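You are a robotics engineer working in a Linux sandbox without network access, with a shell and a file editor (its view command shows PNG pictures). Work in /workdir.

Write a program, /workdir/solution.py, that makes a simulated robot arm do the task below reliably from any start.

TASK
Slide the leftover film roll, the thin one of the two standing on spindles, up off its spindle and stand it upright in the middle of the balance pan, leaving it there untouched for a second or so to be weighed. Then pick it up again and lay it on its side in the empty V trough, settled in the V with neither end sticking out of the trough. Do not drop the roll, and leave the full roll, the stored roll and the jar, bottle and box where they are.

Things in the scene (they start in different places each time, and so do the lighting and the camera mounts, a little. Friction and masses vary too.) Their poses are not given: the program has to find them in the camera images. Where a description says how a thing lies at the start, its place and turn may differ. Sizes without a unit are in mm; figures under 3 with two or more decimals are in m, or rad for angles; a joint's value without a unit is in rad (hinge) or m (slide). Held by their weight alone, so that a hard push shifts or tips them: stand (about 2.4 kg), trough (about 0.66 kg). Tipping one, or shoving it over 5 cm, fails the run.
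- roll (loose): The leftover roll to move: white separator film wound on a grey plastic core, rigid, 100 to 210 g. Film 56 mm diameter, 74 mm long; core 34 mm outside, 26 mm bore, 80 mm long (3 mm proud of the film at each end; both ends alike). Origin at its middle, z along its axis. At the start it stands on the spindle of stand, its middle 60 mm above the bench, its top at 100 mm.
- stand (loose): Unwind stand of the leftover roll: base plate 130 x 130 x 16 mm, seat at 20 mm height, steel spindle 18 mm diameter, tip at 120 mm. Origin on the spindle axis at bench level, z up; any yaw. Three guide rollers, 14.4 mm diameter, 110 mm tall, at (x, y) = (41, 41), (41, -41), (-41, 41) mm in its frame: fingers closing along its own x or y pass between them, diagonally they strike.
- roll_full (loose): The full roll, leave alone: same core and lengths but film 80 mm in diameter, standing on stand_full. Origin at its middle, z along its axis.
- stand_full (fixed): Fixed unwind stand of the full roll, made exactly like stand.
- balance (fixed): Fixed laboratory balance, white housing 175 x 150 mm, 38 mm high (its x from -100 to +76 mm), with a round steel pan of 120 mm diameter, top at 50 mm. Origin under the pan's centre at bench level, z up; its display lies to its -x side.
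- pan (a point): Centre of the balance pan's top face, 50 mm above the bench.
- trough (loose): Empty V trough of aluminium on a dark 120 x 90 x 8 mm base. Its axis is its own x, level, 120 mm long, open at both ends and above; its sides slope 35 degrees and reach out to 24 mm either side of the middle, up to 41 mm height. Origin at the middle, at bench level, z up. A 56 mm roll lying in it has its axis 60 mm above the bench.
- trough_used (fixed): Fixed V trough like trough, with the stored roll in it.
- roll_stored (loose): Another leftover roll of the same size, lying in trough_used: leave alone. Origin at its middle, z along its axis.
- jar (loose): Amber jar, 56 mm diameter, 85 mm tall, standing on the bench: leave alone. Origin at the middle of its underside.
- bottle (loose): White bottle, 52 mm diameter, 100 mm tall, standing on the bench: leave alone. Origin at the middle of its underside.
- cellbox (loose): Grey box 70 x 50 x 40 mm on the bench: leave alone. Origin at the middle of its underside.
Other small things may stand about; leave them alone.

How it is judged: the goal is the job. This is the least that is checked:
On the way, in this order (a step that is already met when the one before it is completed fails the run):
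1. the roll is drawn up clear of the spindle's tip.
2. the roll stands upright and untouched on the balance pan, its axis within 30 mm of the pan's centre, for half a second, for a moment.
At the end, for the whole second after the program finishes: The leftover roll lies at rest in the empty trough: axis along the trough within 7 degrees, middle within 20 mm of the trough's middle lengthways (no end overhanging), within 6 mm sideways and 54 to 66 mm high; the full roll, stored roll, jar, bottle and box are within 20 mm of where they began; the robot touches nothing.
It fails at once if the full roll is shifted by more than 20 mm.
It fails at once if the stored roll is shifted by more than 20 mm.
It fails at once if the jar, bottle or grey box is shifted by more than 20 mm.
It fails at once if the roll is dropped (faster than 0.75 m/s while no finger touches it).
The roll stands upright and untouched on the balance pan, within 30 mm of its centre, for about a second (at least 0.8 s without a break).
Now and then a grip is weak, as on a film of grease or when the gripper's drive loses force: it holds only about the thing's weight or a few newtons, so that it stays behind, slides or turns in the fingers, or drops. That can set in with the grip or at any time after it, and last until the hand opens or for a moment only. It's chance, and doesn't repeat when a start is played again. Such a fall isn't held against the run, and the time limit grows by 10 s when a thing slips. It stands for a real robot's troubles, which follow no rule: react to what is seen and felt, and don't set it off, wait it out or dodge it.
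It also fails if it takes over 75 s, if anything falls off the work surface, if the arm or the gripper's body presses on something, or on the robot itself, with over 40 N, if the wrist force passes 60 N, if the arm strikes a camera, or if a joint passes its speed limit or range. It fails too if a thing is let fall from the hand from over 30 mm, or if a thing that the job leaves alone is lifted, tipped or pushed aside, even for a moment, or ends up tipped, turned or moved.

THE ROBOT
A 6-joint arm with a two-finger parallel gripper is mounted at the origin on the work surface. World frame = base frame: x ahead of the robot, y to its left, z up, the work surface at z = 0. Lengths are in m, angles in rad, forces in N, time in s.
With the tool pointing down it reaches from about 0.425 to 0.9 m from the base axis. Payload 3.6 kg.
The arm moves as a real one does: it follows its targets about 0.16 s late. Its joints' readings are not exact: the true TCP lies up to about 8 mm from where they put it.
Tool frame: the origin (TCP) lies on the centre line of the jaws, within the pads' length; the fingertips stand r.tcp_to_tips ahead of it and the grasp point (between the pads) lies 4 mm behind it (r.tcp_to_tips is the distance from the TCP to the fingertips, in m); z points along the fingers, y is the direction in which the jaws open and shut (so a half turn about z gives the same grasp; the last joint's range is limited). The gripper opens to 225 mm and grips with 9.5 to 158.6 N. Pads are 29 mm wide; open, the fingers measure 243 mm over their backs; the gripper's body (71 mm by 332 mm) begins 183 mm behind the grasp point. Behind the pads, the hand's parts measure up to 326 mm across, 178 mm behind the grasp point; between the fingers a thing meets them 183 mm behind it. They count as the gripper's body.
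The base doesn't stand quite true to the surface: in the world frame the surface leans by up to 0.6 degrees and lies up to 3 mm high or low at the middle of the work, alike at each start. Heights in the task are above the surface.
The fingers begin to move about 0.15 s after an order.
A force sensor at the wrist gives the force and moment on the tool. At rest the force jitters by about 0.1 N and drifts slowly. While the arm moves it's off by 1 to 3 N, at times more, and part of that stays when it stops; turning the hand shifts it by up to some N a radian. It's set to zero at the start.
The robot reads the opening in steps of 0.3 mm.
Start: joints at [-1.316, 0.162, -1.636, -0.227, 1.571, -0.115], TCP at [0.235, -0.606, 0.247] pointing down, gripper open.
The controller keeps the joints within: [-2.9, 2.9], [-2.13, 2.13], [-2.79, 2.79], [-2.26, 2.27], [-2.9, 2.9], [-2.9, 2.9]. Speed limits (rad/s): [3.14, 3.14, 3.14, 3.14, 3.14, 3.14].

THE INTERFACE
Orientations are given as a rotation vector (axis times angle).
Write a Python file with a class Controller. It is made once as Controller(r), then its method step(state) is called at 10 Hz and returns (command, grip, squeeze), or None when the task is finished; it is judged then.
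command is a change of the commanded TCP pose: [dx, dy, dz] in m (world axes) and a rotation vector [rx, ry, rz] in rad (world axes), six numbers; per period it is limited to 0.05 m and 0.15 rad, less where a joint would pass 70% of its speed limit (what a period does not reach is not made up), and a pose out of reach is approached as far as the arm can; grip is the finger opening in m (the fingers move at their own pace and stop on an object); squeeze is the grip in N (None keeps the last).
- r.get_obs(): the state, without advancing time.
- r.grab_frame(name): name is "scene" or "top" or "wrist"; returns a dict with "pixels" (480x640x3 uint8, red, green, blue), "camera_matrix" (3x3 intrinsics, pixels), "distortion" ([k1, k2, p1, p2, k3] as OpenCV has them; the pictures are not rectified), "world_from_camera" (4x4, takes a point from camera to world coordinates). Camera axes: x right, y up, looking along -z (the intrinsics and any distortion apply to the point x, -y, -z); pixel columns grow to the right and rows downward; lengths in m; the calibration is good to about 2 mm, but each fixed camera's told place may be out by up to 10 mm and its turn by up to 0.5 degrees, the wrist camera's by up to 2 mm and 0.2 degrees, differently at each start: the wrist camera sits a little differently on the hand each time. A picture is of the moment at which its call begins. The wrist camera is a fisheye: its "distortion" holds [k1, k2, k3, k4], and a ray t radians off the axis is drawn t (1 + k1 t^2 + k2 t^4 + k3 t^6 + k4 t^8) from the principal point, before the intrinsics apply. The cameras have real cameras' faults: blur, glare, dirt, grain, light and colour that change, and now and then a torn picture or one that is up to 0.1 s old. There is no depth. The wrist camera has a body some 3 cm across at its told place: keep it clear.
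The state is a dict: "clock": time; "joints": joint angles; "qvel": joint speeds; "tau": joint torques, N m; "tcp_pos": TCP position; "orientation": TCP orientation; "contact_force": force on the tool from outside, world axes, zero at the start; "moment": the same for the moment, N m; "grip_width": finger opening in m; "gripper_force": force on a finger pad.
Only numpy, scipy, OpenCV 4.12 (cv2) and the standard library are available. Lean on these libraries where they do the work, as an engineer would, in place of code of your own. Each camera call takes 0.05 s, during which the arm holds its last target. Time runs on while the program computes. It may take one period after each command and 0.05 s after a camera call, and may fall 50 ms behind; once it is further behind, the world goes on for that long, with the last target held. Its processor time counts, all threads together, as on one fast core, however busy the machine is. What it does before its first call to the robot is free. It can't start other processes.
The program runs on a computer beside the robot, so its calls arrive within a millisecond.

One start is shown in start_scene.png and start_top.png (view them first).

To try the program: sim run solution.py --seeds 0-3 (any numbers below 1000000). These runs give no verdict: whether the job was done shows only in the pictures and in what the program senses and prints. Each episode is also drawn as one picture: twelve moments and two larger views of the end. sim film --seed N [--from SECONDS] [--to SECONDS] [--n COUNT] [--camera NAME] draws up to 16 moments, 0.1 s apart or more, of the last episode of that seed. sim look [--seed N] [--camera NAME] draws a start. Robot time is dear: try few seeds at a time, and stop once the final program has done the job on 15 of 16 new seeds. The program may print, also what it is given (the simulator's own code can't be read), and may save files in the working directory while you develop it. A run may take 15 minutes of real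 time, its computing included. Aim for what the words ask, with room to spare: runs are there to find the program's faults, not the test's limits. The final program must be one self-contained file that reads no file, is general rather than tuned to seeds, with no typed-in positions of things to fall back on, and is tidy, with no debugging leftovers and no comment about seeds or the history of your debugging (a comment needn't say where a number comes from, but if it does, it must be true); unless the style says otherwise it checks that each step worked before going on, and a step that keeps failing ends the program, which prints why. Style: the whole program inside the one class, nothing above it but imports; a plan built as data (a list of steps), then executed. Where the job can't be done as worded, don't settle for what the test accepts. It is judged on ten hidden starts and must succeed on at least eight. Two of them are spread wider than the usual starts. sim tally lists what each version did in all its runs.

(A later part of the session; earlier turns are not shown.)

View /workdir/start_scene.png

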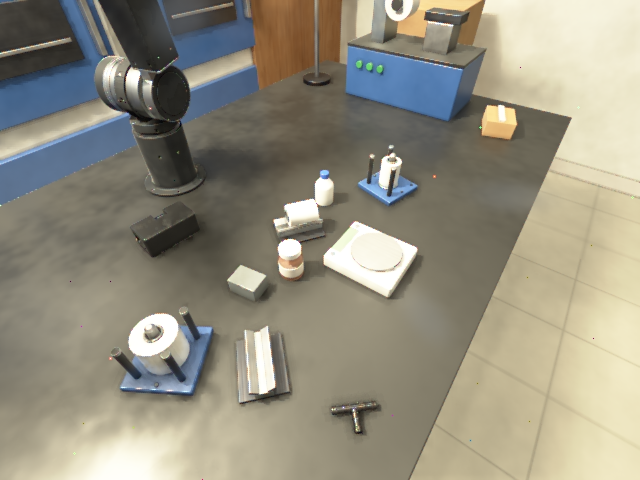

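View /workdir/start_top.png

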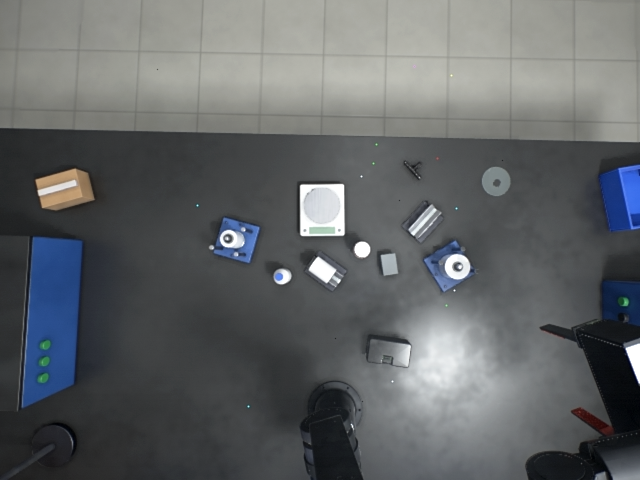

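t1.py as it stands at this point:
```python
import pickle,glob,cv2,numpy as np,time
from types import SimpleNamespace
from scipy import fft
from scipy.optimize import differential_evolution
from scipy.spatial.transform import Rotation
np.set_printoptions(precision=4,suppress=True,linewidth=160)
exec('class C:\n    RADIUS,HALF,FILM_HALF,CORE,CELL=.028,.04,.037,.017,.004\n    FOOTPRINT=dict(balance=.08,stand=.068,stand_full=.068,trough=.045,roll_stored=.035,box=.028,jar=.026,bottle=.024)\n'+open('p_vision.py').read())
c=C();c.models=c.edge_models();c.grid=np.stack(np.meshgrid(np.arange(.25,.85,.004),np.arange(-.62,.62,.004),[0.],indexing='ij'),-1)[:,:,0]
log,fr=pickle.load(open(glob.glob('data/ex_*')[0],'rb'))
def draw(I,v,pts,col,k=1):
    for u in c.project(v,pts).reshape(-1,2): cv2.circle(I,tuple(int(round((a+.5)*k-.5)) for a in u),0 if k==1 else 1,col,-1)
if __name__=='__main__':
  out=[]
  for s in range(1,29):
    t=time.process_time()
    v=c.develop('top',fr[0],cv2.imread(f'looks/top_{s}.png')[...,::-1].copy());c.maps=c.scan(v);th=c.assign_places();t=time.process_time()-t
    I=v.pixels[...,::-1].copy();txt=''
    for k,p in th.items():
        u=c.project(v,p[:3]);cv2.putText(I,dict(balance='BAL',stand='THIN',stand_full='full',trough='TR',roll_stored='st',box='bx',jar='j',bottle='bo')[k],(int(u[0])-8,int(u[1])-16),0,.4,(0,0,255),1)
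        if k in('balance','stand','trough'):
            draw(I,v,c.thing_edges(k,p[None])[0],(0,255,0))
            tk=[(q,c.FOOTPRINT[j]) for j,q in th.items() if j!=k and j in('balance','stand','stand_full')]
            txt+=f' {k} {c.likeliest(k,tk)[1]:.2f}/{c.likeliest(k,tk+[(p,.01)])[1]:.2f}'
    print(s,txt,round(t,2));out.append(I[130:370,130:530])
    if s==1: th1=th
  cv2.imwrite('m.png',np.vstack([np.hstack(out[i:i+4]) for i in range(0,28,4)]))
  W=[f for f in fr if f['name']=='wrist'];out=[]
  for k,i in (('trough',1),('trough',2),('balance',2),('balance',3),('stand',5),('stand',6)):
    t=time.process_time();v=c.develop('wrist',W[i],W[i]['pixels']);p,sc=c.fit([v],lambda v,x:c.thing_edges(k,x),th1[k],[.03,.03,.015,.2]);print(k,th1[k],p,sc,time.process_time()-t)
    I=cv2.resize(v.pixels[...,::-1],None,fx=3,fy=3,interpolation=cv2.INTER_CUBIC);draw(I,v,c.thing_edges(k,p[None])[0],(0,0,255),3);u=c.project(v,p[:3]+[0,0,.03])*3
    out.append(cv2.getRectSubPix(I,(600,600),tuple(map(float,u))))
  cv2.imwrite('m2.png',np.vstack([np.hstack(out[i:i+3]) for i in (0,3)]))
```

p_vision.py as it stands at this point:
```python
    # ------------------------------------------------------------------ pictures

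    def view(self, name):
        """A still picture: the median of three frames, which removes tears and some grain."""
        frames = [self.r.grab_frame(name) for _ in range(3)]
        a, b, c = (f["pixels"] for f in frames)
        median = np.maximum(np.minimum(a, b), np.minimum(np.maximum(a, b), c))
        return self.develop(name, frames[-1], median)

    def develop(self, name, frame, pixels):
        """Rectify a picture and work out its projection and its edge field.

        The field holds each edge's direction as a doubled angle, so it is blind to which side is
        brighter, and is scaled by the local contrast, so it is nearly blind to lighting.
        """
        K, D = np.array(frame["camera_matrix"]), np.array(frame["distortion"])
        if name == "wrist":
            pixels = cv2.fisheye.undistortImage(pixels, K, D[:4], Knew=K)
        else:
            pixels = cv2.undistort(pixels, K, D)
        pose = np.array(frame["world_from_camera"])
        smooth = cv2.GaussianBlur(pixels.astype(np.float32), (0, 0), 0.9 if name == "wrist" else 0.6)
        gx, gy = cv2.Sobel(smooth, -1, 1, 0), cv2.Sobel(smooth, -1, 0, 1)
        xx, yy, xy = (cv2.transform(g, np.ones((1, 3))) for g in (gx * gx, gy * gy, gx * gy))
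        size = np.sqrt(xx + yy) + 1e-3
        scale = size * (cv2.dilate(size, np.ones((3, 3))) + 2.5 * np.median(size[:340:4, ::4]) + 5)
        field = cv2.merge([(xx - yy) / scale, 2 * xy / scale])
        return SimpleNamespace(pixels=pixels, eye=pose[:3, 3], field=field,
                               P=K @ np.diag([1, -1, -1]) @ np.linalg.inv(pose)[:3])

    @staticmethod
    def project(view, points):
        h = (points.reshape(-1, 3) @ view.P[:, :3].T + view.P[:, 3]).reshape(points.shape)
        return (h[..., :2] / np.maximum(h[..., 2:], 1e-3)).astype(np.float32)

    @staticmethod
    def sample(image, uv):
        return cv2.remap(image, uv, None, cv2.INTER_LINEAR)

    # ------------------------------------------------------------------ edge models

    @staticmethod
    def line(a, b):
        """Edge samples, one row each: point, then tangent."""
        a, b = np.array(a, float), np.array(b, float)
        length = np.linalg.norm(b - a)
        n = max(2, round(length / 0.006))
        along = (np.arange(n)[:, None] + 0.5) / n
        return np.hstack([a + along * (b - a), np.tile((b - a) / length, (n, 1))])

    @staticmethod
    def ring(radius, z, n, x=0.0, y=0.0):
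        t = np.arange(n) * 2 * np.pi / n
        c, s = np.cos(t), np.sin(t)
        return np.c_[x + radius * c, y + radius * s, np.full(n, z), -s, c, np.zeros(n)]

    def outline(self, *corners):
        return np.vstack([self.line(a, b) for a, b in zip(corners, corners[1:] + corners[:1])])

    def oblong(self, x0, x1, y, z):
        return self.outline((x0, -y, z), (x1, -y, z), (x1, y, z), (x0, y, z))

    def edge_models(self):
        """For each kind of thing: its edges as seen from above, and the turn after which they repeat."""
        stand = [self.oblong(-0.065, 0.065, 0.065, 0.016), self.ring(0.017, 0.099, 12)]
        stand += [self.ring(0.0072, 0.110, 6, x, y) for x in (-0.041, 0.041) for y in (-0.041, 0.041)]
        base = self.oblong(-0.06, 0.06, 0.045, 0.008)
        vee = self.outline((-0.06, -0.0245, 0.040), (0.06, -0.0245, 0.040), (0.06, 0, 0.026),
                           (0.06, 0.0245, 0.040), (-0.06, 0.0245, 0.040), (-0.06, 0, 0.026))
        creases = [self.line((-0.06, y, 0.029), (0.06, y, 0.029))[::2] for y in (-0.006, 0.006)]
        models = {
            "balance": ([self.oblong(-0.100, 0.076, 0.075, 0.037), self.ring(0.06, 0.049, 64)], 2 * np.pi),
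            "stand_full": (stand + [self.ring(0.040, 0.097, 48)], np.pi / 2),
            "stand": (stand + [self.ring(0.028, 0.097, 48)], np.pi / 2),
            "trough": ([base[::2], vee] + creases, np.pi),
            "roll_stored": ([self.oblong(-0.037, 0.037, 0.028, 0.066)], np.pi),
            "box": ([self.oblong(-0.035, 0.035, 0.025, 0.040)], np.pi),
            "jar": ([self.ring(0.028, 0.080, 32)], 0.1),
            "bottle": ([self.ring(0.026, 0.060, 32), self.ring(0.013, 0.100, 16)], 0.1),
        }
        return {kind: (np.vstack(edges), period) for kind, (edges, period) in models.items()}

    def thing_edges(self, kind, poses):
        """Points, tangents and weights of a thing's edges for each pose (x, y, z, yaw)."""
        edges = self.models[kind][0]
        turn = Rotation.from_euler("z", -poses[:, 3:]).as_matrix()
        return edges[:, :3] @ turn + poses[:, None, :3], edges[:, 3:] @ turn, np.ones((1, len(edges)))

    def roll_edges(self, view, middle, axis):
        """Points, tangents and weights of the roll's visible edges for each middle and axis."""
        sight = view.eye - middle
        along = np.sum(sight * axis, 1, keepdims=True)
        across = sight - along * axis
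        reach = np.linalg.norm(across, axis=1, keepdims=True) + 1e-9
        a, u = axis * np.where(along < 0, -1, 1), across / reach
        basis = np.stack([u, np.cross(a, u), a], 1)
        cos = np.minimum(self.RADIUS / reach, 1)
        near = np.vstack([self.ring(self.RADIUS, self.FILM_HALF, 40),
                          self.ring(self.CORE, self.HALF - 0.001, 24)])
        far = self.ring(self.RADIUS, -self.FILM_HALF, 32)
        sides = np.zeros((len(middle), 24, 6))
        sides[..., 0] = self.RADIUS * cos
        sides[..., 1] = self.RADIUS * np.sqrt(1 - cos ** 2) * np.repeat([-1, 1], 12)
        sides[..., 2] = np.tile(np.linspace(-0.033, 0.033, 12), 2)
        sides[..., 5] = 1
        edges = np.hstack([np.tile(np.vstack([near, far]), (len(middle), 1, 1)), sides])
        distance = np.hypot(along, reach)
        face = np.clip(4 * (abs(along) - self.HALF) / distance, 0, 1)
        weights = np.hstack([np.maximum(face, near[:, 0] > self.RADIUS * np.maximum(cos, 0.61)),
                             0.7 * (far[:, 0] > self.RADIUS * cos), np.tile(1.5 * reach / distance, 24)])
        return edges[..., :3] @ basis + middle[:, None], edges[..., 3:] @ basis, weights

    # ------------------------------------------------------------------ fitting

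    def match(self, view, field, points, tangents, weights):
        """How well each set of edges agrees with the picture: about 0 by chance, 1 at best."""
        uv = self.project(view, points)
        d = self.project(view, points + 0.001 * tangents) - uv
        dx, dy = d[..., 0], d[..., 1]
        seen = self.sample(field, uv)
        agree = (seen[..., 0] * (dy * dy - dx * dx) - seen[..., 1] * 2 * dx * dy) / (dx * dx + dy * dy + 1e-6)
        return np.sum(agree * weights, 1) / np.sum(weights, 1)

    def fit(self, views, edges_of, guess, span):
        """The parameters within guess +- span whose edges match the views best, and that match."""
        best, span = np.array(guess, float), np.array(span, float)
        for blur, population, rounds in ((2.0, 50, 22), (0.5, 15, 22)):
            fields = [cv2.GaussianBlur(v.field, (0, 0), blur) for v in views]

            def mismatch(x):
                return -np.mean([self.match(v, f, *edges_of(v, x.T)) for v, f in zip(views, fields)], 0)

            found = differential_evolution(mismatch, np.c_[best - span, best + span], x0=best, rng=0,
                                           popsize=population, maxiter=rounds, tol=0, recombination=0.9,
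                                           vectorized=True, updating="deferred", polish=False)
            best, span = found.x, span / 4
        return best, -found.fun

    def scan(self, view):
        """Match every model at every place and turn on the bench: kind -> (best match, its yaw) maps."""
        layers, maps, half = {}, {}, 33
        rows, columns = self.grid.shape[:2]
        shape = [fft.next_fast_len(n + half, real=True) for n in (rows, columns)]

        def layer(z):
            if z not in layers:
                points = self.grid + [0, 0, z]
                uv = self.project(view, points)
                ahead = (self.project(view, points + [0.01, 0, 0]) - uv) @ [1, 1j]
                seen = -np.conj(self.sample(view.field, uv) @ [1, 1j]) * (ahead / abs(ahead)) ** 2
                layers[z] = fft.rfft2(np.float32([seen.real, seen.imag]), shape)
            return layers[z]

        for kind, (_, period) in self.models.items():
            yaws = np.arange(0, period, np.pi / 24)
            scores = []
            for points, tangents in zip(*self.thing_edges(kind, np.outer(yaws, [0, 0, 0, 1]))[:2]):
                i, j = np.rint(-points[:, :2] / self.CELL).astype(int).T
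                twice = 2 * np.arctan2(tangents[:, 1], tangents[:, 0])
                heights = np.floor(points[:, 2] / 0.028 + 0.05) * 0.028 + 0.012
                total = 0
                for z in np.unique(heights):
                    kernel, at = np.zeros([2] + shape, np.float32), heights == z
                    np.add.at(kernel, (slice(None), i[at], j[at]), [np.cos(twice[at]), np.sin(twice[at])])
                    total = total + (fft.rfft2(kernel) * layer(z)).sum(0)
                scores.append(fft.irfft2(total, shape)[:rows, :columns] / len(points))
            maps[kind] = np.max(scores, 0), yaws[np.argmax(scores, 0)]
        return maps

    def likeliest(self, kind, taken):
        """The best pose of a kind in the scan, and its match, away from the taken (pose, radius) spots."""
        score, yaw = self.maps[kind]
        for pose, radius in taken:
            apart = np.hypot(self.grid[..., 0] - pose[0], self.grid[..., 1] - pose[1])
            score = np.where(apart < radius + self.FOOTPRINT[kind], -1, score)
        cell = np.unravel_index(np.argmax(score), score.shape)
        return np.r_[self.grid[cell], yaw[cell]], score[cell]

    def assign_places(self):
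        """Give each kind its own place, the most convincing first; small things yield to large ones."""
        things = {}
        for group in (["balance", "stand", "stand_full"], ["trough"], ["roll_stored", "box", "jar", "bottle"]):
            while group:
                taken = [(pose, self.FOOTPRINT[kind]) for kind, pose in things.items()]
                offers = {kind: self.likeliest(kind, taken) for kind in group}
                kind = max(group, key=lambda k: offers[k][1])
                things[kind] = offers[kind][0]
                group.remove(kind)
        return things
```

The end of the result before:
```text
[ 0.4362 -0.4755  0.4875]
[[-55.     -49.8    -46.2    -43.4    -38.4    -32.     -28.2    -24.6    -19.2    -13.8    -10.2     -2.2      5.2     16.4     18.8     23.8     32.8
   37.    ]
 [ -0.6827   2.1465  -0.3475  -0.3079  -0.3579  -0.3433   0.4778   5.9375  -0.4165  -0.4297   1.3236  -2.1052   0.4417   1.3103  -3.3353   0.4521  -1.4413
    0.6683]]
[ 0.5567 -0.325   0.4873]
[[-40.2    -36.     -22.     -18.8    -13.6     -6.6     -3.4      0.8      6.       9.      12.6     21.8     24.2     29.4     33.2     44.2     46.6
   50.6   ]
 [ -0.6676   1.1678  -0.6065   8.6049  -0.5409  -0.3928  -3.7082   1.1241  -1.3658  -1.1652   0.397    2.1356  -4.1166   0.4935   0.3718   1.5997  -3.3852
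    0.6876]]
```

```bash
cd /workdir; cat > p_head.py <<'E'
from itertools import product
from types import SimpleNamespace

import cv2
import numpy as np
from scipy import fft
from scipy.optimize import differential_evolution
from scipy.spatial.transform import Rotation


class Controller:
    """Takes the thin film roll off its spindle, weighs it upright and lays it in the empty trough.

    Things are found by matching their known edges: roughly in the top camera, then closely in the
    wrist camera. The roll is turned over by gripping it with the hand tilted one way and setting it
    down with the hand tilted the other way.

    The jaws always open level, so a hand pose is (x, y, z, yaw, tilt), where tilt 0 points down.
    A thing's pose is (x, y, z, yaw). The roll's pose is written like the hand's, with its axis in
    place of the fingers. Steps are generators that yield one command per period.
    """

    class Setback(Exception):
        """A step found that it had not worked."""

    # The roll, and the heights of its middle when it rests on things.
    RADIUS, CORE, HALF, FILM_HALF = 0.028, 0.017, 0.040, 0.037
    SEAT = {"stand": 0.060, "balance": 0.090, "trough": 0.060}
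    # The bench each thing takes up at least (a radius), and its bulk as blocks (x0, x1, y0, y1, top).
    FOOTPRINT = {"balance": 0.080, "stand": 0.065, "stand_full": 0.065, "trough": 0.045,
                 "roll_stored": 0.035, "box": 0.025, "jar": 0.026, "bottle": 0.024,
                 "standing": 0.015, "lying": 0.015}
    STAND_BLOCKS = [(-0.065, 0.065, -0.065, 0.065, 0.018), (-0.009, 0.009, -0.009, 0.009, 0.120)] + [
        (x - 0.007, x + 0.007, y - 0.007, y + 0.007, 0.110) for x, y in product((-0.041, 0.041), repeat=2)]
    BLOCKS = {
        "stand": STAND_BLOCKS,
        "stand_full": STAND_BLOCKS + [(-0.040, 0.040, -0.040, 0.040, 0.100)],
        "balance": [(-0.100, 0.076, -0.075, 0.075, 0.038), (-0.055, 0.055, -0.055, 0.055, 0.050)],
        "trough": [(-0.060, 0.060, -0.045, 0.045, 0.008), (-0.060, 0.060, -0.024, 0.024, 0.041)],
        "roll_stored": [(-0.075, 0.075, -0.024, 0.024, 0.041), (-0.040, 0.040, -0.028, 0.028, 0.088)],
        "box": [(-0.035, 0.035, -0.025, 0.025, 0.040)],
        "jar": [(-0.026, 0.026, -0.026, 0.026, 0.100)],      # Jar and bottle look alike from above,
        "bottle": [(-0.026, 0.026, -0.026, 0.026, 0.100)],   # so both get the taller one's height.
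    }
    # The arm: shoulder height, upper arm, forearm, wrist link, sideways offset, wrist to TCP.
    LINKS = 0.2799, 0.4294, 0.3445, 0.2409, 0.0748, 0.3798
    JOINT_RANGE = np.array([2.9, 2.13, 2.79, 2.26, 2.9, 2.9])

    PERIOD = 0.1
    CELL = 0.004           # of the search grid on the bench
    TRAVEL_HEIGHT = 0.170  # of the empty hand's TCP
    CARRY_CLEARANCE = 0.160  # under the carried roll
    WIDE_OPEN = 0.200      # keeps the fingers out of the picture
    SQUEEZE = 40.0
    GOOD_MATCH = 0.33
    MAX_FAILURES = 4       # of any one step

    def __init__(self, r):
        self.r = r
        self.models = self.edge_models()
        x, y = np.mgrid[0.15:0.88:self.CELL, -0.66:0.66:self.CELL]
        self.grid = np.dstack([x, y, np.zeros_like(x)])
        self.maps = self.things = None   # the first top picture's scan, and the poses of the things
        self.roll = None                 # where the roll was last known to be
        self.hold = None                 # how it sits in the hand: offset (tool axes) and tilt
        self.grasp = self.target = None  # the planned grasp, and the planned resting place
        self.carrying = False
        self.state = r.get_obs()
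        heading = Rotation.from_rotvec(self.state["orientation"]).apply([1, 0, 0])
        self.home = np.r_[self.state["tcp_pos"], np.arctan2(heading[1], heading[0]), 0]
        self.pose, self.opening = self.home, self.WIDE_OPEN
        self.commands = self.execute(self.make_plan())

    def step(self, state):
        self.state = state
        return next(self.commands, None)

    # ------------------------------------------------------------------ the plan

    def make_plan(self):
        """The steps: (name, action, its arguments, the step to go back to if it fails)."""
        plan = [("survey", self.survey, (), "survey")]
        plan += [(f"measure {kind}", self.measure, (kind,), f"measure {kind}")
                 for kind in ("trough", "balance", "stand")]
        for place, rest in (("balance", 1.2), ("trough", 0.3)):
            find = f"find roll for {place}"
            plan += [
                (find, self.find_roll, (), find),
                (f"grip for {place}", self.grip, (place,), find),
                (f"lift for {place}", self.lift, (), find),
                (f"carry to {place}", self.carry, (place,), find),
                (f"set down on {place}", self.set_down, (), find),
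                (f"release on {place}", self.release, (), find),
                (f"leave on {place}", self.wait, (rest,), find),
                (f"check roll on {place}", self.check_placed, (place,), find),
            ]
        return plan

    def execute(self, plan):
        names = [step[0] for step in plan]
        failures = dict.fromkeys(names, 0)
        index = 0
        while index < len(plan):
            name, action, arguments, fallback = plan[index]
            try:
                yield from action(*arguments)
                index += 1
            except self.Setback as why:
                failures[name] += 1
                print(f"{self.state['clock']:.1f} s: '{name}' failed: {why}")
                yield from self.back_off()
                if failures[name] == self.MAX_FAILURES or self.carrying:
                    print(f"Giving up at '{name}': {why}")
                    return
                index = names.index(fallback)
        print("Done: the roll was weighed and lies in the trough.")

    # ------------------------------------------------------------------ the steps

    def survey(self):
        yield from self.wait(self.PERIOD)
        self.maps = self.scan(self.view("top"), self.models)
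        self.things = self.assign_places()
        for kind in ("balance", "stand", "trough"):
            if self.maps[kind][0].max() < 0.15:
                raise self.Setback(f"nothing in the top picture looks like the {kind}")

    def measure(self, kind):
        """Confirm and refine a thing's pose from straight above; if it isn't there, pick the next guess."""
        guess = self.things[kind]
        view = yield from self.look_down_at(guess)
        pose, score = self.fit_thing(view, kind, guess * [1, 1, 0, 1], [0.035, 0.035, 0.02, 0.2])
        rival = 0
        if kind == "stand":
            rival = self.fit_thing(view, "stand_full", pose, [0.01, 0.01, 0.015, 0.05])[1]
        if kind == "trough":
            rival = self.fit_roll([view], self.seat(kind, pose), [0.035, 0.035, 0.01, 0.15, 0.02])[1]
        if kind == "balance":
            turned = [self.fit_thing(view, kind, pose + [0, 0, 0, k * np.pi / 2], [0.03, 0.03, 0.015, 0.1])
                      for k in (1, 2, 3) if score < 0.5]
            pose, score = max(turned + [(pose, score)], key=lambda found: found[1])
        if score > max(rival, 0.8 * self.GOOD_MATCH):
            self.things[kind] = pose
            if kind == "stand":
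                self.roll = self.seat(kind)
            return
        self.maps[kind][0][self.apart(self.grid, guess) < 0.07] *= 0.5
        self.things = self.assign_places(keep=kind)
        raise self.Setback(f"what is there is not the {kind} (match {score:.2f}, look-alike {rival:.2f})")

    def find_roll(self):
        """See the roll where it should be, or else search near there, and then the whole bench."""
        view = yield from self.look_down_at(self.roll)
        if self.confirm_roll(view) or (yield from self.search_for_roll(view)):
            return
        yield from self.travel(self.home)
        now = self.scan(self.view("top"), ("standing", "lying"))
        new = {kind: (score - cv2.dilate(self.maps[kind][0], np.ones((3, 3))), yaw)
               for kind, (score, yaw) in now.items()}
        tried = []
        for _ in range(2):
            spot = max((self.likeliest(new, kind, tried) for kind in new), key=lambda found: found[1])[0]
            view = yield from self.look_down_at(spot)
            if (yield from self.search_for_roll(view)):
                return
            tried.append((spot, 0.06))
        raise self.Setback("the roll is nowhere to be seen")

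    def grip(self, place):
        self.grasp = grasp = self.plan_grasp(place)
        self.hold, self.opening = grasp.hold, grasp.opening
        yield from self.travel(self.raised(grasp.pose, self.TRAVEL_HEIGHT))
        yield from self.await_fingers()
        yield from self.move(self.raised(grasp.pose, grasp.clear_height))
        yield from self.settle()
        seen, score = self.fit_roll([self.view("wrist")], self.roll, [0.012, 0.012, 0.003, 0.02, 0.02])
        pose = grasp.pose.copy()
        if score > self.GOOD_MATCH:
            pose[:2] += seen[:2] - self.roll[:2]
            yield from self.move(self.raised(pose, self.pose[2]))
        if (yield from self.lower(pose[2], 0.06, 6.0)):
            raise self.Setback("the fingers met something on the way down")
        self.opening = 0.03
        yield from self.await_fingers()
        if abs(self.state["grip_width"] - 2 * self.RADIUS) > 0.005:
            raise self.Setback(f"the jaws stopped at {1000 * self.state['grip_width']:.0f} mm")
        self.carrying = True

    def lift(self):
        """Draw the roll straight up, giving way to sideways forces from the spindle."""
        top = self.carry_height(self.pose)
        rest, speed = self.state["contact_force"][2], 0.0
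        while self.pose[2] < top - 1e-6:
            if self.state["contact_force"][2] < rest - 25:
                raise self.Setback("the roll is stuck")
            speed = min(speed + 0.03, 0.12)
            yield from self.send(self.pose + self.give_way() + [0, 0, min(speed * self.PERIOD, top - self.pose[2]), 0, 0])
        yield from self.check_hold()

    def carry(self, place):
        """Bring the roll above its place, and aim again for as long as it shifts in the fingers."""
        for _ in range(3):
            self.target = self.plan_set_down(place)
            yield from self.move(self.raised(self.pose, self.carry_height(self.pose)))
            yield from self.travel(self.raised(self.target.pose, self.carry_height(self.target.pose)))
            if (yield from self.check_hold()):
                return
        raise self.Setback("the roll keeps shifting in the fingers")

    def set_down(self):
        """Lower the roll until it is felt to rest, or seen to be pushed back in a weak grip."""
        pose = self.target.pose
        yield from self.move(self.raised(pose, pose[2] + 0.018))
        yield from self.settle()
        touched = yield from self.lower(pose[2] - 0.012, 0.012, 3.5)
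        if not touched and (yield from self.check_hold()):
            raise self.Setback("nothing was felt under the roll")
        self.roll = self.target.seat

    def release(self):
        self.carrying, self.opening = False, 0.080
        yield from self.await_fingers()
        if self.state["grip_width"] < 0.07:
            raise self.Setback("the jaws did not open")
        yield from self.move(self.raised(self.pose, self.TRAVEL_HEIGHT))

    def check_placed(self, place):
        view = yield from self.look_down_at(self.roll)
        pose, score = self.fit_thing(view, place, self.things[place], [0.008, 0.008, 0.002, 0.08])
        if score > 0.8 * self.GOOD_MATCH:
            self.things[place] = pose
        if not self.confirm_roll(view):
            yield from self.find_roll()
        if not self.rests_on(place):
            raise self.Setback(f"the roll is not resting properly on the {place}")

    def back_off(self):
        """After a setback: stop, put down the roll if it is still held, and lift the open hand clear."""
        try:
            yield from self.settle()
            if self.carrying:
                yield from self.lower(self.pose[2] - self.held_roll()[2] + 0.015, 0.02, 3.5)
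                self.roll = self.held_roll()
        except self.Setback as why:
            print(f"While backing off: {why}")
        self.carrying = False
        self.opening = max(self.opening, 0.074, min(self.state["grip_width"] + 0.004, self.WIDE_OPEN))
        yield from self.await_fingers()
        yield from self.move(self.raised(self.pose, self.TRAVEL_HEIGHT))

    # ------------------------------------------------------------------ keeping track of the roll

    def seat(self, place, pose=None):
        """The roll's pose when it rests on a place."""
        x, y, z, yaw = self.things[place] if pose is None else pose
        return np.array([x, y, z + self.SEAT[place], yaw, np.pi / 2 if place == "trough" else 0])

    def rests_on(self, place):
        seat = self.seat(place)
        axis = self.axes(seat)[:, 2]
        off = self.roll[:3] - seat[:3]
        sideways = self.apart(off, (off @ axis) * axis)
        return (abs(self.axes(self.roll)[:, 2] @ axis) > np.cos(0.12) and abs(off[2]) < 0.012
                and abs(off @ axis) < 0.014 and sideways < (0.018 if place == "balance" else 0.008))

    def held_roll(self):
        """The pose of the roll in the hand."""
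        return np.r_[self.state["tcp_pos"] + self.axes(self.pose) @ self.hold[:3],
                     self.pose[3], self.pose[4] + self.hold[3]]

    def check_hold(self):
        """Look at the roll in the hand. Returns whether it sits as before; if not, notes how it sits."""
        yield from self.settle()
        view, axes = self.view("wrist"), self.axes(self.pose)

        def edges_of(view, holds):
            axis = np.c_[np.sin(holds[:, 3]), np.zeros(len(holds)), np.cos(holds[:, 3])]
            return self.roll_edges(view, self.state["tcp_pos"] + holds[:, :3] @ axes.T, axis @ axes.T)

        near, near_score = self.fit([view], edges_of, self.hold, [0.006, 0.004, 0.008, 0.08])
        found = [self.fit([view], edges_of, [0, near[1], 0.01, self.hold[3] + turn], [0.04, 0.002, 0.04, 0.6])
                 for turn in (0, -np.pi / 3, np.pi / 3)]
        hold, score = max(found, key=lambda item: item[1])
        if score < near_score + 0.05:
            return True
        self.hold = hold
        return False

    def confirm_roll(self, view):
        """Whether the roll is about where it is thought to be; if so, its place is refined."""
        lying = abs(np.sin(self.roll[4])) > 0.5
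        pose, score = self.fit_roll([view], self.roll, [0.02, 0.02, 0.004, 0.15 if lying else 0.01, 0.01])
        if score > self.GOOD_MATCH and self.is_white(view, pose):
            self.roll = pose
            return True
        return False

    def is_white(self, view, roll):
        """Whether the upper side of a supposed roll is as bright as film, all over."""
        axes = self.axes(roll)
        if abs(axes[2, 2]) > 0.7:
            film = self.ring(0.023, self.FILM_HALF * np.sign(axes[2, 2]), 24)[:, :3]
        else:
            film = np.array([(self.RADIUS * np.cos(t) * np.sign(axes[2, 0]), self.RADIUS * np.sin(t), z)
                             for t in (-0.5, 0, 0.5) for z in np.linspace(-0.03, 0.03, 8)])
        seen = self.sample(view.pixels, self.project(view, roll[:3] + film[None] @ axes.T)).min(2)
        return np.percentile(seen, 25) > 0.5 * np.percentile(view.pixels[::4, ::4].min(2), 99.5)

    def search_for_roll(self, view):
        """Look for the roll in any attitude in a wrist view, and measure it from two more if it is there."""
        maps = self.scan(view, ("standing", "lying"), blur=2.0)
        found = []
        for kind, tilt in (("standing", 0), ("lying", np.pi / 2)):
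            taken = [(self.things[k], 0.025) for k in ("stand_full", "roll_stored", "box", "jar", "bottle")]
            for _ in range(2):
                spot = self.likeliest(maps, kind, taken)[0]
                taken.append((spot, 0.02))
                roll, score = self.fit_roll([view], np.r_[spot[:2], 0.055, spot[3], tilt],
                                            [0.012, 0.012, 0.045, 0.3 if tilt else 1.6, 0.4])
                if score > 0.8 * self.GOOD_MATCH and self.is_white(view, roll):
                    found.append((roll, score))
        if not found:
            return False
        roll = max(found, key=lambda item: item[1])[0]
        views = []
        for side in (-0.05, 0.05):
            aside = side * self.axes(self.pose)[:, 1]
            views.append((yield from self.look_down_at(roll[:3] + aside)))
        lying = abs(np.sin(roll[4])) > 0.7
        roll, score = self.fit_roll(views, roll, [0.02, 0.02, 0.03, 0.3 if lying else 1.6, 0.3])
        if score < 0.9 * self.GOOD_MATCH:
            return False
        if abs(roll[4] - lying * np.pi / 2) < 0.12:
            roll[4] = lying * np.pi / 2
        self.roll = roll
        return True

    # ------------------------------------------------------------------ choosing hand poses

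    def plan_grasp(self, place):
        """The cheapest grasp that is clear of things and from which the roll can be put on the place."""
        roll, options = self.roll, []
        upright = abs(np.sin(roll[4])) < 0.12
        tilts = np.radians(np.arange(-67.5, 68, 7.5))
        if self.rests_on("stand"):
            yaws, tilts, openings = self.things["stand"][3] + np.arange(4) * np.pi / 2, [0.0], [0.084]
        elif upright:
            yaws, openings = np.arange(24) * np.pi / 12, [0.090, 0.070]
        else:
            yaws, openings = [roll[3], roll[3] + np.pi], [0.084, 0.074, 0.066]
        for yaw, tilt, shift in product(yaws, tilts, [0] if upright else [0, -0.018, 0.018]):
            turn = self.wrap((0 if upright else roll[4] * np.cos(yaw - roll[3])) - tilt, np.pi)
            depth = 0.010 if abs(turn) < 0.3 else 0.004
            hold = np.array([shift * np.sin(turn), 0, shift * np.cos(turn) - depth, turn])
            pose = self.hand_pose(roll, hold, yaw, tilt)
            for end in self.set_down_poses(place, hold):
                options.append((pose, end, hold, abs(shift)))
        if not options:
            raise self.Setback(f"no grasp can put the roll on the {place}")
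        poses, ends, holds, shifts = map(np.array, zip(*options))
        costs = (self.effort(self.pose, poses) + self.effort(poses, ends) + 40 * shifts
                 + self.strain(poses) + self.set_down_cost(ends))
        crowding = np.array([self.crowding(poses, opening) + 0.3 * k for k, opening in enumerate(openings)])
        costs += crowding.min(0)
        for i in np.argsort(costs)[:np.isfinite(costs).sum()]:
            above, above_end = (self.raised(p, self.CARRY_CLEARANCE + self.HALF) for p in (poses[i], ends[i]))
            if self.route(self.pose, self.raised(poses[i], self.TRAVEL_HEIGHT)) and self.route(above, above_end):
                return SimpleNamespace(pose=poses[i], hold=holds[i], opening=openings[crowding[:, i].argmin()],
                                       clear_height=roll[2] + (0.02 if self.rests_on("balance") else 0.065))
        raise self.Setback("the roll cannot be reached without touching something else")

    def plan_set_down(self, place):
        """How to put the held roll on the place. If it has turned too far for that, the other place
        serves to put it down for a new grip."""
        for kind in (place, "trough" if place == "balance" else "balance"):
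            ends = np.array(self.set_down_poses(kind, self.hold)).reshape(-1, 5)
            if not len(ends):
                continue
            costs = self.effort(self.pose, ends) + self.set_down_cost(ends)
            for end in ends[np.argsort(costs)[:np.isfinite(costs).sum()]]:
                if self.route(self.pose, self.raised(end, self.carry_height(end))):
                    return SimpleNamespace(pose=end, seat=self.seat(kind))
        raise self.Setback(f"the {place} cannot be reached with the roll held as it is")

    def set_down_poses(self, place, hold):
        seat = self.seat(place)
        tilt = self.wrap(seat[4] - hold[3], np.pi)
        if abs(tilt) > np.radians(55 if place == "trough" else 62):
            return []
        turns = np.arange(0, 2 * np.pi, np.pi if place == "trough" else np.pi / 4)
        return [self.hand_pose(seat, hold, seat[3] + turn, tilt) for turn in turns]

    def set_down_cost(self, poses):
        return self.strain(poses) + self.crowding(poses, 0.080) + 0.5 * poses[:, 4] ** 2

    def hand_pose(self, roll, hold, yaw, tilt):
        """The hand pose that puts a held roll's middle at a point, with the yaw the last joint can reach."""
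        pose = np.array([*roll[:3], yaw, tilt])
        axes = self.axes(pose)
        pose[:3] -= axes @ hold[:3]
        wrist = pose[:3] - self.LINKS[5] * axes[:, 2]
        ahead = np.arctan2(wrist[1], wrist[0]) - self.LINKS[4] / max(np.hypot(*wrist[:2]), 0.1)
        pose[3] = ahead + self.wrap(yaw - ahead, 2 * np.pi)
        return pose

    def carry_height(self, pose):
        return self.CARRY_CLEARANCE + self.HALF - self.axes(pose)[2] @ self.hold[:3]

    def effort(self, starts, ends):
        """About the time a move takes."""
        return np.abs(self.arm(ends)[0] - self.arm(np.atleast_2d(starts))[0]).max(1)

    def strain(self, poses):
        """The cost of tilt and of nearing the arm's limits, at poses and above them."""
        above = poses.copy()
        above[:, 2] = self.CARRY_CLEARANCE + self.HALF
        room = np.minimum(self.room(poses), self.room(above))
        return np.where(room > 0, poses[:, 4] ** 2 + 10 * np.maximum(0.25 - room, 0), np.inf)

    def crowding(self, poses, opening):
        """The cost of the fingers, the hand or its camera coming close to things."""
        fingers = [(x, side * (opening / 2 + back * (0.009 - 0.05 * z)), z) for x, side, back, z in
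                   product((-0.0145, 0.0145), (-1, 1), (0, 1), np.linspace(0.008, -0.14, 11))]
        body = list(product((-0.036, 0.036), np.linspace(-0.166, 0.166, 13), [-0.18]))
        parts = np.array(fingers + body + [(0.105, 0.018, -0.275)])
        points = poses[:, None, :3] + parts @ self.axes(poses).swapaxes(1, 2)
        gap = np.full(len(poses), 1.0)
        for kind, thing in self.things.items():
            near = self.apart(poses, thing) < 0.36
            local = (points[near] - thing[:3]) @ Rotation.from_euler("z", thing[3]).as_matrix()
            x, y, z = np.moveaxis(local, 2, 0)
            for x0, x1, y0, y1, top in self.BLOCKS[kind]:
                outside = np.maximum.reduce([x0 - x, x - x1, y0 - y, y - y1, z - top])
                gap[near] = np.minimum(gap[near], outside.min(1))
        return np.where(gap > 0, 300 * np.maximum(0.015 - gap, 0), np.inf)

    # ------------------------------------------------------------------ the arm's geometry

    @staticmethod
    def wrap(angle, period):
        return (angle + period / 2) % period - period / 2

    @staticmethod
    def apart(a, b):
        """Distance over the bench."""
        return np.hypot(a[..., 0] - b[0], a[..., 1] - b[1])

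    @staticmethod
    def raised(pose, height):
        return np.r_[pose[:2], max(pose[2], height), pose[3:]]

    @staticmethod
    def axes(poses):
        """The tool's axes, as columns."""
        return Rotation.from_euler("ZY", poses[..., 3:5] * [1, -1]).as_matrix() * [1, -1, -1]

    def arm(self, poses):
        """Inverse kinematics: the joint angles, and the points shoulder, elbow, wrist 1 and wrist 2."""
        height, upper, fore, link, offset, hand = self.LINKS
        axes = self.axes(poses)
        wrist = poses[:, :3] - hand * axes[:, :, 2]
        out = np.sqrt(np.maximum(wrist[:, 0] ** 2 + wrist[:, 1] ** 2 - offset ** 2, 1e-6))
        q1 = np.arctan2(wrist[:, 1], wrist[:, 0]) - np.arctan2(offset, out)
        unturn = Rotation.from_euler("z", -q1[:, None]).as_matrix()
        m = unturn @ axes
        pitch = np.arctan2(-m[:, 2, 2], m[:, 0, 2])
        x, z = out - link * np.sin(pitch), wrist[:, 2] - link * np.cos(pitch) - height
        bend = np.arccos(np.clip((x * x + z * z - upper ** 2 - fore ** 2) / (2 * upper * fore), -1, 1))
        q2 = np.arctan2(x, z) - np.arctan2(fore * np.sin(bend), upper + fore * np.cos(bend))
        joints = np.c_[q1, q2, -bend, pitch - q2 - bend, np.arccos(-m[:, 1, 2]),
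                       np.arctan2(-m[:, 1, 0], -m[:, 1, 1])]
        zero = np.zeros(len(poses))
        chain = np.stack([np.c_[zero, zero, zero], np.c_[upper * np.sin(q2), zero, upper * np.cos(q2)],
                          np.c_[x, zero, z], np.c_[out, zero + offset, wrist[:, 2] - height]], 1)
        return joints, chain @ unturn + [0, 0, height]

    def room(self, poses):
        """The least margin to the joints' ranges, the singular poses, the fixed cameras and the robot's
        own column, in rad or in quarter metres. Negative where a pose must not be used."""
        q, chain = self.arm(poses)
        axes = self.axes(poses)
        margins = [(self.JOINT_RANGE - 0.06 - abs(q)).min(1), -q[:, 2] - 0.3, 1.25 - abs(q[:, 4] - np.pi / 2)]
        links = np.hstack(list(np.linspace(chain[:, :-1], chain[:, 1:], 6)))

        def from_hand(points):
            local = np.einsum("ni,nij->nj", points - poses[:, :3], axes) - [0.03, 0, -0.27]
            return np.linalg.norm(np.maximum(abs(local) - [0.07, 0.166, 0.09], 0), axis=1)

        for eye in self.cameras:
            margins += [4 * (from_hand(eye) - 0.08), 4 * (np.linalg.norm(links - eye, axis=2).min(1) - 0.16)]
        for part in (chain[:, 0] / 2, chain[:, 0], (chain[:, 0] + chain[:, 1]) / 2):
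            margins += [4 * (from_hand(part) - 0.15), 4 * (np.linalg.norm(chain[:, 2] - part, axis=1) - 0.19)]
        return np.min(margins, 0)

    @staticmethod
    def between(start, end, shares):
        """Poses along an arc round the base."""
        a, b = (np.r_[np.hypot(p[0], p[1]), np.arctan2(p[1], p[0]), p[2:]] for p in (start, end))
        p = a + np.outer(shares, b - a)
        return np.c_[p[:, 0] * np.cos(p[:, 1]), p[:, 0] * np.sin(p[:, 1]), p[:, 2:]]

    def route(self, start, end):
        """Waypoints to the end: straight there, or with the hand upright on the way. None if neither works."""
        upright = np.array([1, 1, 1, 1, 0])
        for stops in ([end], [(start + end) / 2 * upright, end], [start * upright, end * upright, end]):
            path = np.vstack([self.between(a, b, np.linspace(0, 1, 30)[1:])
                              for a, b in zip([start] + stops, stops)])
            if self.room(path).min() > -0.03:
                return stops
        return None

    # ------------------------------------------------------------------ moving

    def send(self, pose):
        """Command a pose for one period, and notice if the roll has left the hand."""
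        turn = Rotation.from_matrix(self.axes(pose) @ self.axes(self.pose).T).as_rotvec()
        command, self.pose = np.r_[pose[:3] - self.pose[:3], turn], pose
        yield command, self.opening, self.SQUEEZE
        if self.carrying and self.state["grip_width"] < 2 * self.RADIUS - 0.012:
            self.carrying = False
            middle = self.held_roll()
            if self.apart(middle, self.roll) > 0.02:
                self.roll = middle
            raise self.Setback("the roll slipped out of the fingers")

    def wait(self, seconds):
        for _ in range(round(seconds / self.PERIOD)):
            yield from self.send(self.pose)

    def settle(self):
        yield from self.wait(0.2)
        for _ in range(8):
            if np.abs(self.state["qvel"]).max() < 0.01:
                return
            yield from self.send(self.pose)

    def await_fingers(self):
        """Wait until the jaws reach their opening or stop on something."""
        widths = []
        while abs(self.state["grip_width"] - self.opening) > 0.002 and len(widths) < 25:
            yield from self.send(self.pose + self.give_way())
            widths.append(self.state["grip_width"])
            if len(widths) > 4 and np.ptp(widths[-3:]) < 0.0007:
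                return

    def give_way(self):
        """A small sideways step with the force on the tool, once that is more than the sensor's error."""
        force = np.array(self.state["contact_force"][:2])
        return np.r_[np.clip(5e-5 * (force - np.clip(force, -4, 4)), -0.0005, 0.0005), 0, 0, 0]

    def move(self, end):
        """One smooth move, timed to keep the hand's and the joints' speeds moderate."""
        start = self.pose
        path = self.between(start, end, np.linspace(0, 1, 21))
        length = np.linalg.norm(np.diff(path[:, :3], axis=0), axis=1).sum()
        turn = np.linalg.norm(end[3:] - start[3:])
        sweep = 20 * np.abs(np.diff(self.arm(path)[0], axis=0)).max()
        seconds = max(length / 0.28, turn / 0.9, sweep / 1.15, np.sqrt(length / 0.25), np.sqrt(sweep / 1.2))
        count = int(np.ceil(seconds / self.PERIOD - 0.01))
        for pose in self.between(start, end, (1 - np.cos(np.linspace(0, np.pi, count + 1)[1:])) / 2):
            yield from self.send(pose)

    def travel(self, end):
        stops = self.route(self.pose, end)
        if not stops:
            raise self.Setback(f"there is no safe way to {np.round(end, 2)}")
        for stop in stops:
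            yield from self.move(stop)

    def lower(self, height, speed, limit):
        """Go down to a height, or until something pushes back with the limit. Returns whether it did."""
        rest = self.state["contact_force"][2]
        count = max(int(np.ceil((self.pose[2] - height) / (speed * self.PERIOD))), 1)
        for z in np.r_[np.linspace(self.pose[2], height, count + 1)[1:], height, height]:
            yield from self.send(np.r_[self.pose[:2], z, self.pose[3:]])
            if self.state["contact_force"][2] - rest > limit:
                yield from self.send(self.raised(self.pose, self.state["tcp_pos"][2]))
                return True
        return False

    def look_down_at(self, point):
        """Bring the wrist camera straight above a point, or as near as the arm can, and take a picture."""
        self.opening = max(self.opening, 0.14)
        bearing = np.arctan2(point[1], point[0])
        yaw = np.clip(self.pose[3], bearing - 1.2, bearing + 1.2)
        if self.apart(self.pose, point) < 0.15:
            yaw = np.clip(self.pose[3], bearing - 2.4, bearing + 2.4)
        for yaw in (yaw, bearing + np.copysign(1.2, yaw - bearing), bearing):
            pose = np.array([point[0], point[1], self.TRAVEL_HEIGHT, yaw, 0])
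            pose[:2] -= (self.axes(pose) @ self.wrist_camera)[:2]
            radius = np.hypot(pose[0], pose[1])
            pose[:2] *= np.clip(radius, 0.38, 0.88) / radius
            if self.route(self.pose, pose):
                break
        if np.abs(pose - self.pose).max() > 0.015:
            yield from self.travel(pose)
            yield from self.settle()
        yield from self.await_fingers()
        return self.view("wrist")

E
python3 - <<'E'
v=open('p_vision.py').read()
v=v.replace('0.0245','0.022')
v=v.replace('''0.100, 16)], 0.1),
''','''0.100, 16)], 0.1),
            "standing": ([self.ring(self.RADIUS, 0.095, 32), self.ring(self.CORE, 0.095, 20)], 0.1),
            "lying": ([self.oblong(-0.036, 0.036, 0.027, 0.060)], np.pi),
''')
v=v.replace('''    def scan(self, view):
        """Match every model at every place and turn on the bench: kind -> (best match, its yaw) maps."""
''','''    def fit_thing(self, view, kind, guess, span):
        return self.fit([view], lambda _, poses: self.thing_edges(kind, poses), guess, span)

    def fit_roll(self, views, guess, span):
        """Like fit, for a roll's pose. Its height is searched along the line of sight."""
        sight = np.mean([v.eye for v in views], 0) - guess[:3]
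        slant = np.r_[sight[:2] / sight[2], 0, 0, 0]

        def edges_of(view, x):
            poses = x + (x[:, 2:3] - guess[2]) * slant
            return self.roll_edges(view, poses[:, :3], self.axes(poses)[:, :, 2])

        x, score = self.fit(views, edges_of, guess, span)
        return x + (x[2] - guess[2]) * slant, score

    def scan(self, view, kinds, blur=0.1):
        """Match models at every place and turn on the bench: kind -> maps of (best match, its yaw)."""
        field = cv2.GaussianBlur(view.field, (0, 0), blur)
''')
v=v.replace('self.sample(view.field, uv)','self.sample(field, uv)').replace('''        for kind, (_, period) in self.models.items():
            yaws = np.arange(0, period, np.pi / 24)''','''        for kind in kinds:
            yaws = np.arange(0, self.models[kind][1], np.pi / 24)''')
v=v.replace('def likeliest(self, kind, taken)','def likeliest(self, maps, kind, taken)').replace('score, yaw = self.maps[kind]','score, yaw = maps[kind]').replace('self.likeliest(kind, taken)','self.likeliest(self.maps, kind, taken)')
v=v.replace('things[kind] = offers[kind][0]','things[kind] = self.measured.get(kind, offers[kind][0])')
h=open('p_head.py').read()
h=h.replace('self.assign_places(keep=kind)','self.assign_places()').replace('''            self.things[kind] = pose
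            if kind''','''            self.things[kind] = self.measured[kind] = pose
            if kind''').replace('''        self.roll = None  ''','''        self.measured = {}               # those of the poses that the wrist camera has confirmed
        self.roll = None  ''')
h=h.replace('''        heading = Rotation.from_rotvec(self.state["orientation"]).apply([1, 0, 0])
''','''        hand = Rotation.from_rotvec(self.state["orientation"])
        *self.cameras, eye = (np.array(r.grab_frame(name)["world_from_camera"])[:3, 3]
                              for name in ("scene", "top", "wrist"))
        self.wrist_camera = hand.inv().apply(eye - self.state["tcp_pos"])
        heading = hand.apply([1, 0, 0])
''')
open('solution.py','w').write(h+v)
E
cat > hooks.py <<'E'

import pickle, time
np.set_printoptions(precision=4,suppress=True,linewidth=160)
_B=Controller
class Controller(_B):
    def __init__(s,r):
        s.L=[];s.V=[];s.F=[];s.cur='';s.id=int(time.time()*1000)%10**9
        print('ID',s.id); super().__init__(r)
    def make_plan(s):
        def w(n,a):
            def f(*x):
                s.cur=n; print(f"[{s.state['clock']:.1f}] {n}"); yield from a(*x)
            return f
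        return [(n,w(n,a),x,b) for n,a,x,b in super().make_plan()]
    def develop(s,name,frame,pixels):
        v=super().develop(name,frame,pixels); v.i=len(s.V); s.V.append(dict(frame,pixels=pixels,name=name,cur=s.cur,st=s.state,pose=s.pose,hold=s.hold,roll=s.roll)); return v
    def fit(s,views,e,g,sp):
        x,sc=super().fit(views,e,g,sp); print('     fit v',views[0].i,x,'d',((x-g)[:3]*1e3).round(1),round(sc,2))
        for v in views: s.F.append((v.i,sc,e(v,x[None])))
        return x,sc
    def plan_grasp(s,p):
        t=time.process_time();g=super().plan_grasp(p);print('     grasp',g.pose,g.hold,g.opening,round(time.process_time()-t,2));return g
    def lower(s,h,*a):
        t=yield from super().lower(h,*a); print('     lower',t,'above limit',round(1e3*(s.state['tcp_pos'][2]-h),1),s.pose); return t
    def step(s,st):
        s.L.append(dict(st,cur=s.cur,cmd=s.pose,carrying=s.carrying))
        try: c=super().step(st)
        except Exception:
            import traceback;print(traceback.format_exc());c=None
        if c is None or (st['clock']>73 and len(s.L)%20==0): pickle.dump((s.L,s.V,s.F,s.things),open(f'data/r_{s.id}.pkl','wb'))
        return c
E
cat > run.sh <<'E'
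cat solution.py hooks.py $2 > dev.py; sim run dev.py --seeds $1 | tee -a runs.log
E
cat > show.py <<'E'
import sys,re,pickle,cv2,numpy as np
from solution import Controller as C
np.set_printoptions(precision=4,suppress=True,linewidth=170)
c=C.__new__(C)
def load(seed):
    i=re.findall(r'seed %s: .*?ID (\d+)'%seed,open('runs.log').read(),re.S)[-1]
    return pickle.load(open(f'data/r_{i}.pkl','rb'))
if __name__=='__main__':
  out=[]
  for seed in sys.argv[1:]:
    L,V,F,_=load(seed)
    for i,f in enumerate(V):
        fs=[x for x in F if x[0]==i]
        if not fs: continue
        v=c.develop(f['name'],f,f['pixels']);_,sc,(p,t,w)=max(fs,key=lambda x:x[1]) if 'check' not in f['cur'] else fs[-1]
        uv=c.project(v,p[0][w[0]>.1]);m=(uv.max(0)+uv.min(0))/2;k=320/max(np.ptp(uv,axis=0).max()*1.3,170)
        I=cv2.warpAffine(v.pixels[...,::-1],np.array([[k,0,160-k*m[0]],[0,k,160-k*m[1]]]),(320,320),flags=cv2.INTER_CUBIC)
        for u in (uv-m)*k+160: cv2.circle(I,tuple(np.rint(u).astype(int).tolist()),1,(0,255,0),-1)
        cv2.putText(I,f"{seed} v{i} {f['cur']} {sc:.2f}",(3,12),0,.45,(0,255,255),1);out.append(I)
  while len(out)%6: out.append(out[0]*0)
  cv2.imwrite('m.png',np.vstack([np.hstack(out[i:i+6]) for i in range(0,len(out),6)]))
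E
cat > t3.py <<'E'
from show import *
import glob,time
log,fr=pickle.load(open(glob.glob('data/ex_*')[0],'rb'))
class Rb:
    def get_obs(s): return log[0]
    def grab_frame(s,n): return [f for f in fr if f['name']==n][0]
c=C(Rb())
def trial():
    r=''
    for a,b in(('stand','balance'),('balance','trough')):
        c.roll=c.seat(a);c.pose=np.r_[c.roll[:2]*.88,.17,np.arctan2(c.roll[1],c.roll[0]),0]
        t=time.process_time()
        try:
            g=c.plan_grasp(b);c.hold=g.hold;c.pose=c.raised(g.pose,.2);e=c.plan_set_down(b).pose
            r+=f' {np.degrees(g.pose[3:]).round()} {np.degrees(e[3:]).round()} n{len(c.route(c.pose,c.raised(e,.2)))} room {c.room(np.array([g.pose,e])).round(2)} t{time.process_time()-t:.2f}'
        except C.Setback as w: r+=f' FAIL {a} {c.things[a]} {c.things[b]}'
    return r
if __name__=='__main__':
  for s in range(1,29):
    c.maps=c.scan(c.develop('top',fr[0],cv2.imread(f'looks/top_{s}.png')[...,::-1].copy()),c.models);c.things=c.assign_places()
    print(s,c.things['trough'],trial())
  rng=np.random.default_rng(0);n=0
  for i in range(150):
    while 1:
        P=[(rng.uniform(.45,.78),rng.uniform(-.85,.85)) for k in range(3)];P=np.array([[r*np.cos(a),r*np.sin(a),0,rng.uniform(-1.5,1.5)] for r,a in P])
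        if min(c.apart(P[k],P[k-1]) for k in range(3))>.19:break
    c.things=dict(zip(('stand','balance','trough'),P));r=trial()
    if 'FAIL' in r: print(r)
E
OMP_NUM_THREADS=1 python3 t3.py
```

```text
1 [ 0.45   -0.352   0.      0.1309]  [67.  0.] [23.  0.] n1 room [0.57 0.49] t0.01 [-120.  -60.] [-172.   30.] n1 room [0.33 0.34] t0.06
2 [ 0.682  -0.084   0.      2.4871]  [-22.   0.] [22.  0.] n1 room [0.38 0.65] t0.01 [-75. -60.] [-37.  30.] n1 room [0.24 0.23] t0.07
3 [0.558 0.012 0.    0.   ]  [-60.   0.] [-15.   0.] n1 room [0.23 0.65] t0.01 [45. 53.] [ -0. -38.] n1 room [0.32 0.93] t0.07
4 [0.558 0.236 0.    0.   ]  [75.  0.] [-15.   0.] n1 room [0.6  0.55] t0.01 [-75.  53.] [ -0. -38.] n1 room [0.27 0.79] t0.08
5 [ 0.502  -0.048   0.      0.7854]  [45.  0.] [-23.   0.] n1 room [0.21 0.14] t0.01 [-135.  -60.] [-135.   30.] n1 room [0.29 0.4 ] t0.08
6 [0.466  0.12   0.     0.6545]  [-60.   0.] [0. 0.] n1 room [0.32 0.55] t0.01 [90. 45.] [ 37. -45.] n1 room [0.29 0.98] t0.07
7 [ 0.618  -0.244   0.      2.8798]  [0. 0.] [-23.   0.] n1 room [0.16 0.75] t0.01 [-75. -68.] [-15.  22.] n1 room [0.33 0.19] t0.08
8 [ 0.59   -0.14    0.      3.0107]  [15.  0.] [15.  0.] n1 room [0.67 0.61] t0.01 [75. 53.] [ -8. -38.] n1 room [0.32 0.72] t0.07
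9 [0.658  0.28   0.     0.1309]  [-15.   0.] [-75.   0.] n1 room [0.23 0.59] t0.01 [ 60. -60.] [ 8. 30.] n1 room [0.24 0.25] t0.06
10 [ 0.562  -0.26    0.      2.7489]  [60.  0.] [7. 0.] n1 room [0.65 0.39] t0.01 [-150.  -68.] [-22.  22.] n1 room [0.26 0.08] t0.05
11 [0.582  0.216  0.     0.1309]  [-53.   0.] [-98.   0.] n1 room [0.07 0.5 ] t0.01 [-90.  53.] [  7. -38.] n1 room [0.33 0.66] t0.07
12 [0.666  0.136  0.     0.2618]  [15.  0.] [-23.   0.] n1 room [0.1  0.35] t0.01 [-135.  -68.] [15. 22.] n1 room [0.21 0.23] t0.08
13 [0.386  0.38   0.     0.6545]  [-67.   0.] [7. 0.] n1 room [0.4  0.74] t0.01 [75. 53.] [ 37. -38.] n1 room [0.34 1.01] t0.08
14 [0.422  0.38   0.     2.8798]  [-45.   0.] [-60.   0.] n1 room [0.35 0.63] t0.01 [ 75. -60.] [165.  30.] n1 room [0.25 0.29] t0.08
15 [ 0.558 -0.436  0.     0.   ]  [37.  0.] [53.  0.] n1 room [0.67 0.17] t0.01 [-60. -60.] [-0. 30.] n1 room [0.53 0.3 ] t0.06
16 [ 0.498  -0.1     0.      2.3562]  [-37.   0.] [-23.   0.] n1 room [0.62 0.63] t0.01 [30. 53.] [-45. -38.] n1 room [0.26 0.84] t0.08
17 [ 0.622  -0.248   0.      2.7489]  [-37.   0.] [15.  0.] n1 room [0.15 0.66] t0.01 [-75. -68.] [-23.  22.] n1 room [0.31 0.2 ] t0.07
18 [0.434  0.4    0.     2.4871]  [22.  0.] [15.  0.] n1 room [0.6  0.53] t0.01 [ 60. -53.] [142.  38.] n1 room [0.45 0.53] t0.06
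19 [ 0.61   -0.208   0.      0.2618]  [-0.  0.] [-75.   0.] n1 room [0.36 0.13] t0.01 [-120.  -68.] [-165.   22.] n1 room [0.33 0.25] t0.07
20 [0.606  0.268  0.     2.4871]  [-7.  0.] [-8.  0.] n1 room [0.1  0.47] t0.01 [-90. -60.] [-38.  30.] n1 room [0.41 0.36] t0.07
21 [ 0.426 -0.26   0.     2.618]  [-0.  0.] [22.  0.] n1 room [0.07 0.5 ] t0.01 [90. 45.] [-30. -45.] n1 room [0.2  0.76] t0.06
22 [0.658  0.264  0.     0.6545]  [0. 0.] [30.  0.] n1 room [0.61 0.14] t0.01 [135. -60.] [38. 30.] n1 room [0.25 0.23] t0.08
23 [0.422  0.3    0.     0.6545]  [-15.   0.] [-30.   0.] n1 room [0.28 0.54] t0.01 [-75.  53.] [ 38. -38.] n1 room [0.28 0.98] t0.07
24 [0.426  0.38   0.     3.0107]  [0. 0.] [-15.   0.] n1 room [0.45 0.42] t0.01 [-120.   53.] [ -7. -38.] n1 room [0.27 0.93] t0.06
25 [ 0.422  -0.452   0.      0.6545]  [45.  0.] [45.  0.] n1 room [0.59 0.49] t0.01 [-90. -53.] [-142.   38.] n1 room [0.58 0.63] t0.07
26 [0.626  0.108  0.     2.8798]  [-0.  0.] [45.  0.] n1 room [0.12 0.53] t0.01 [-15.  53.] [-15. -38.] n1 room [0.27 0.65] t0.07
27 [ 0.554  -0.26    0.      0.3927]  [0. 0.] [-15.   0.] n1 room [0.75 0.73] t0.01 [-135.  -60.] [-157.   30.] n1 room [0.35 0.37] t0.08
28 [0.418  0.432  0.     0.2618]  [7. 0.] [22.  0.] n1 room [0.52 0.13] t0.01 [-75.  53.] [ 15. -38.] n1 room [0.3  0.87] t0.07
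```

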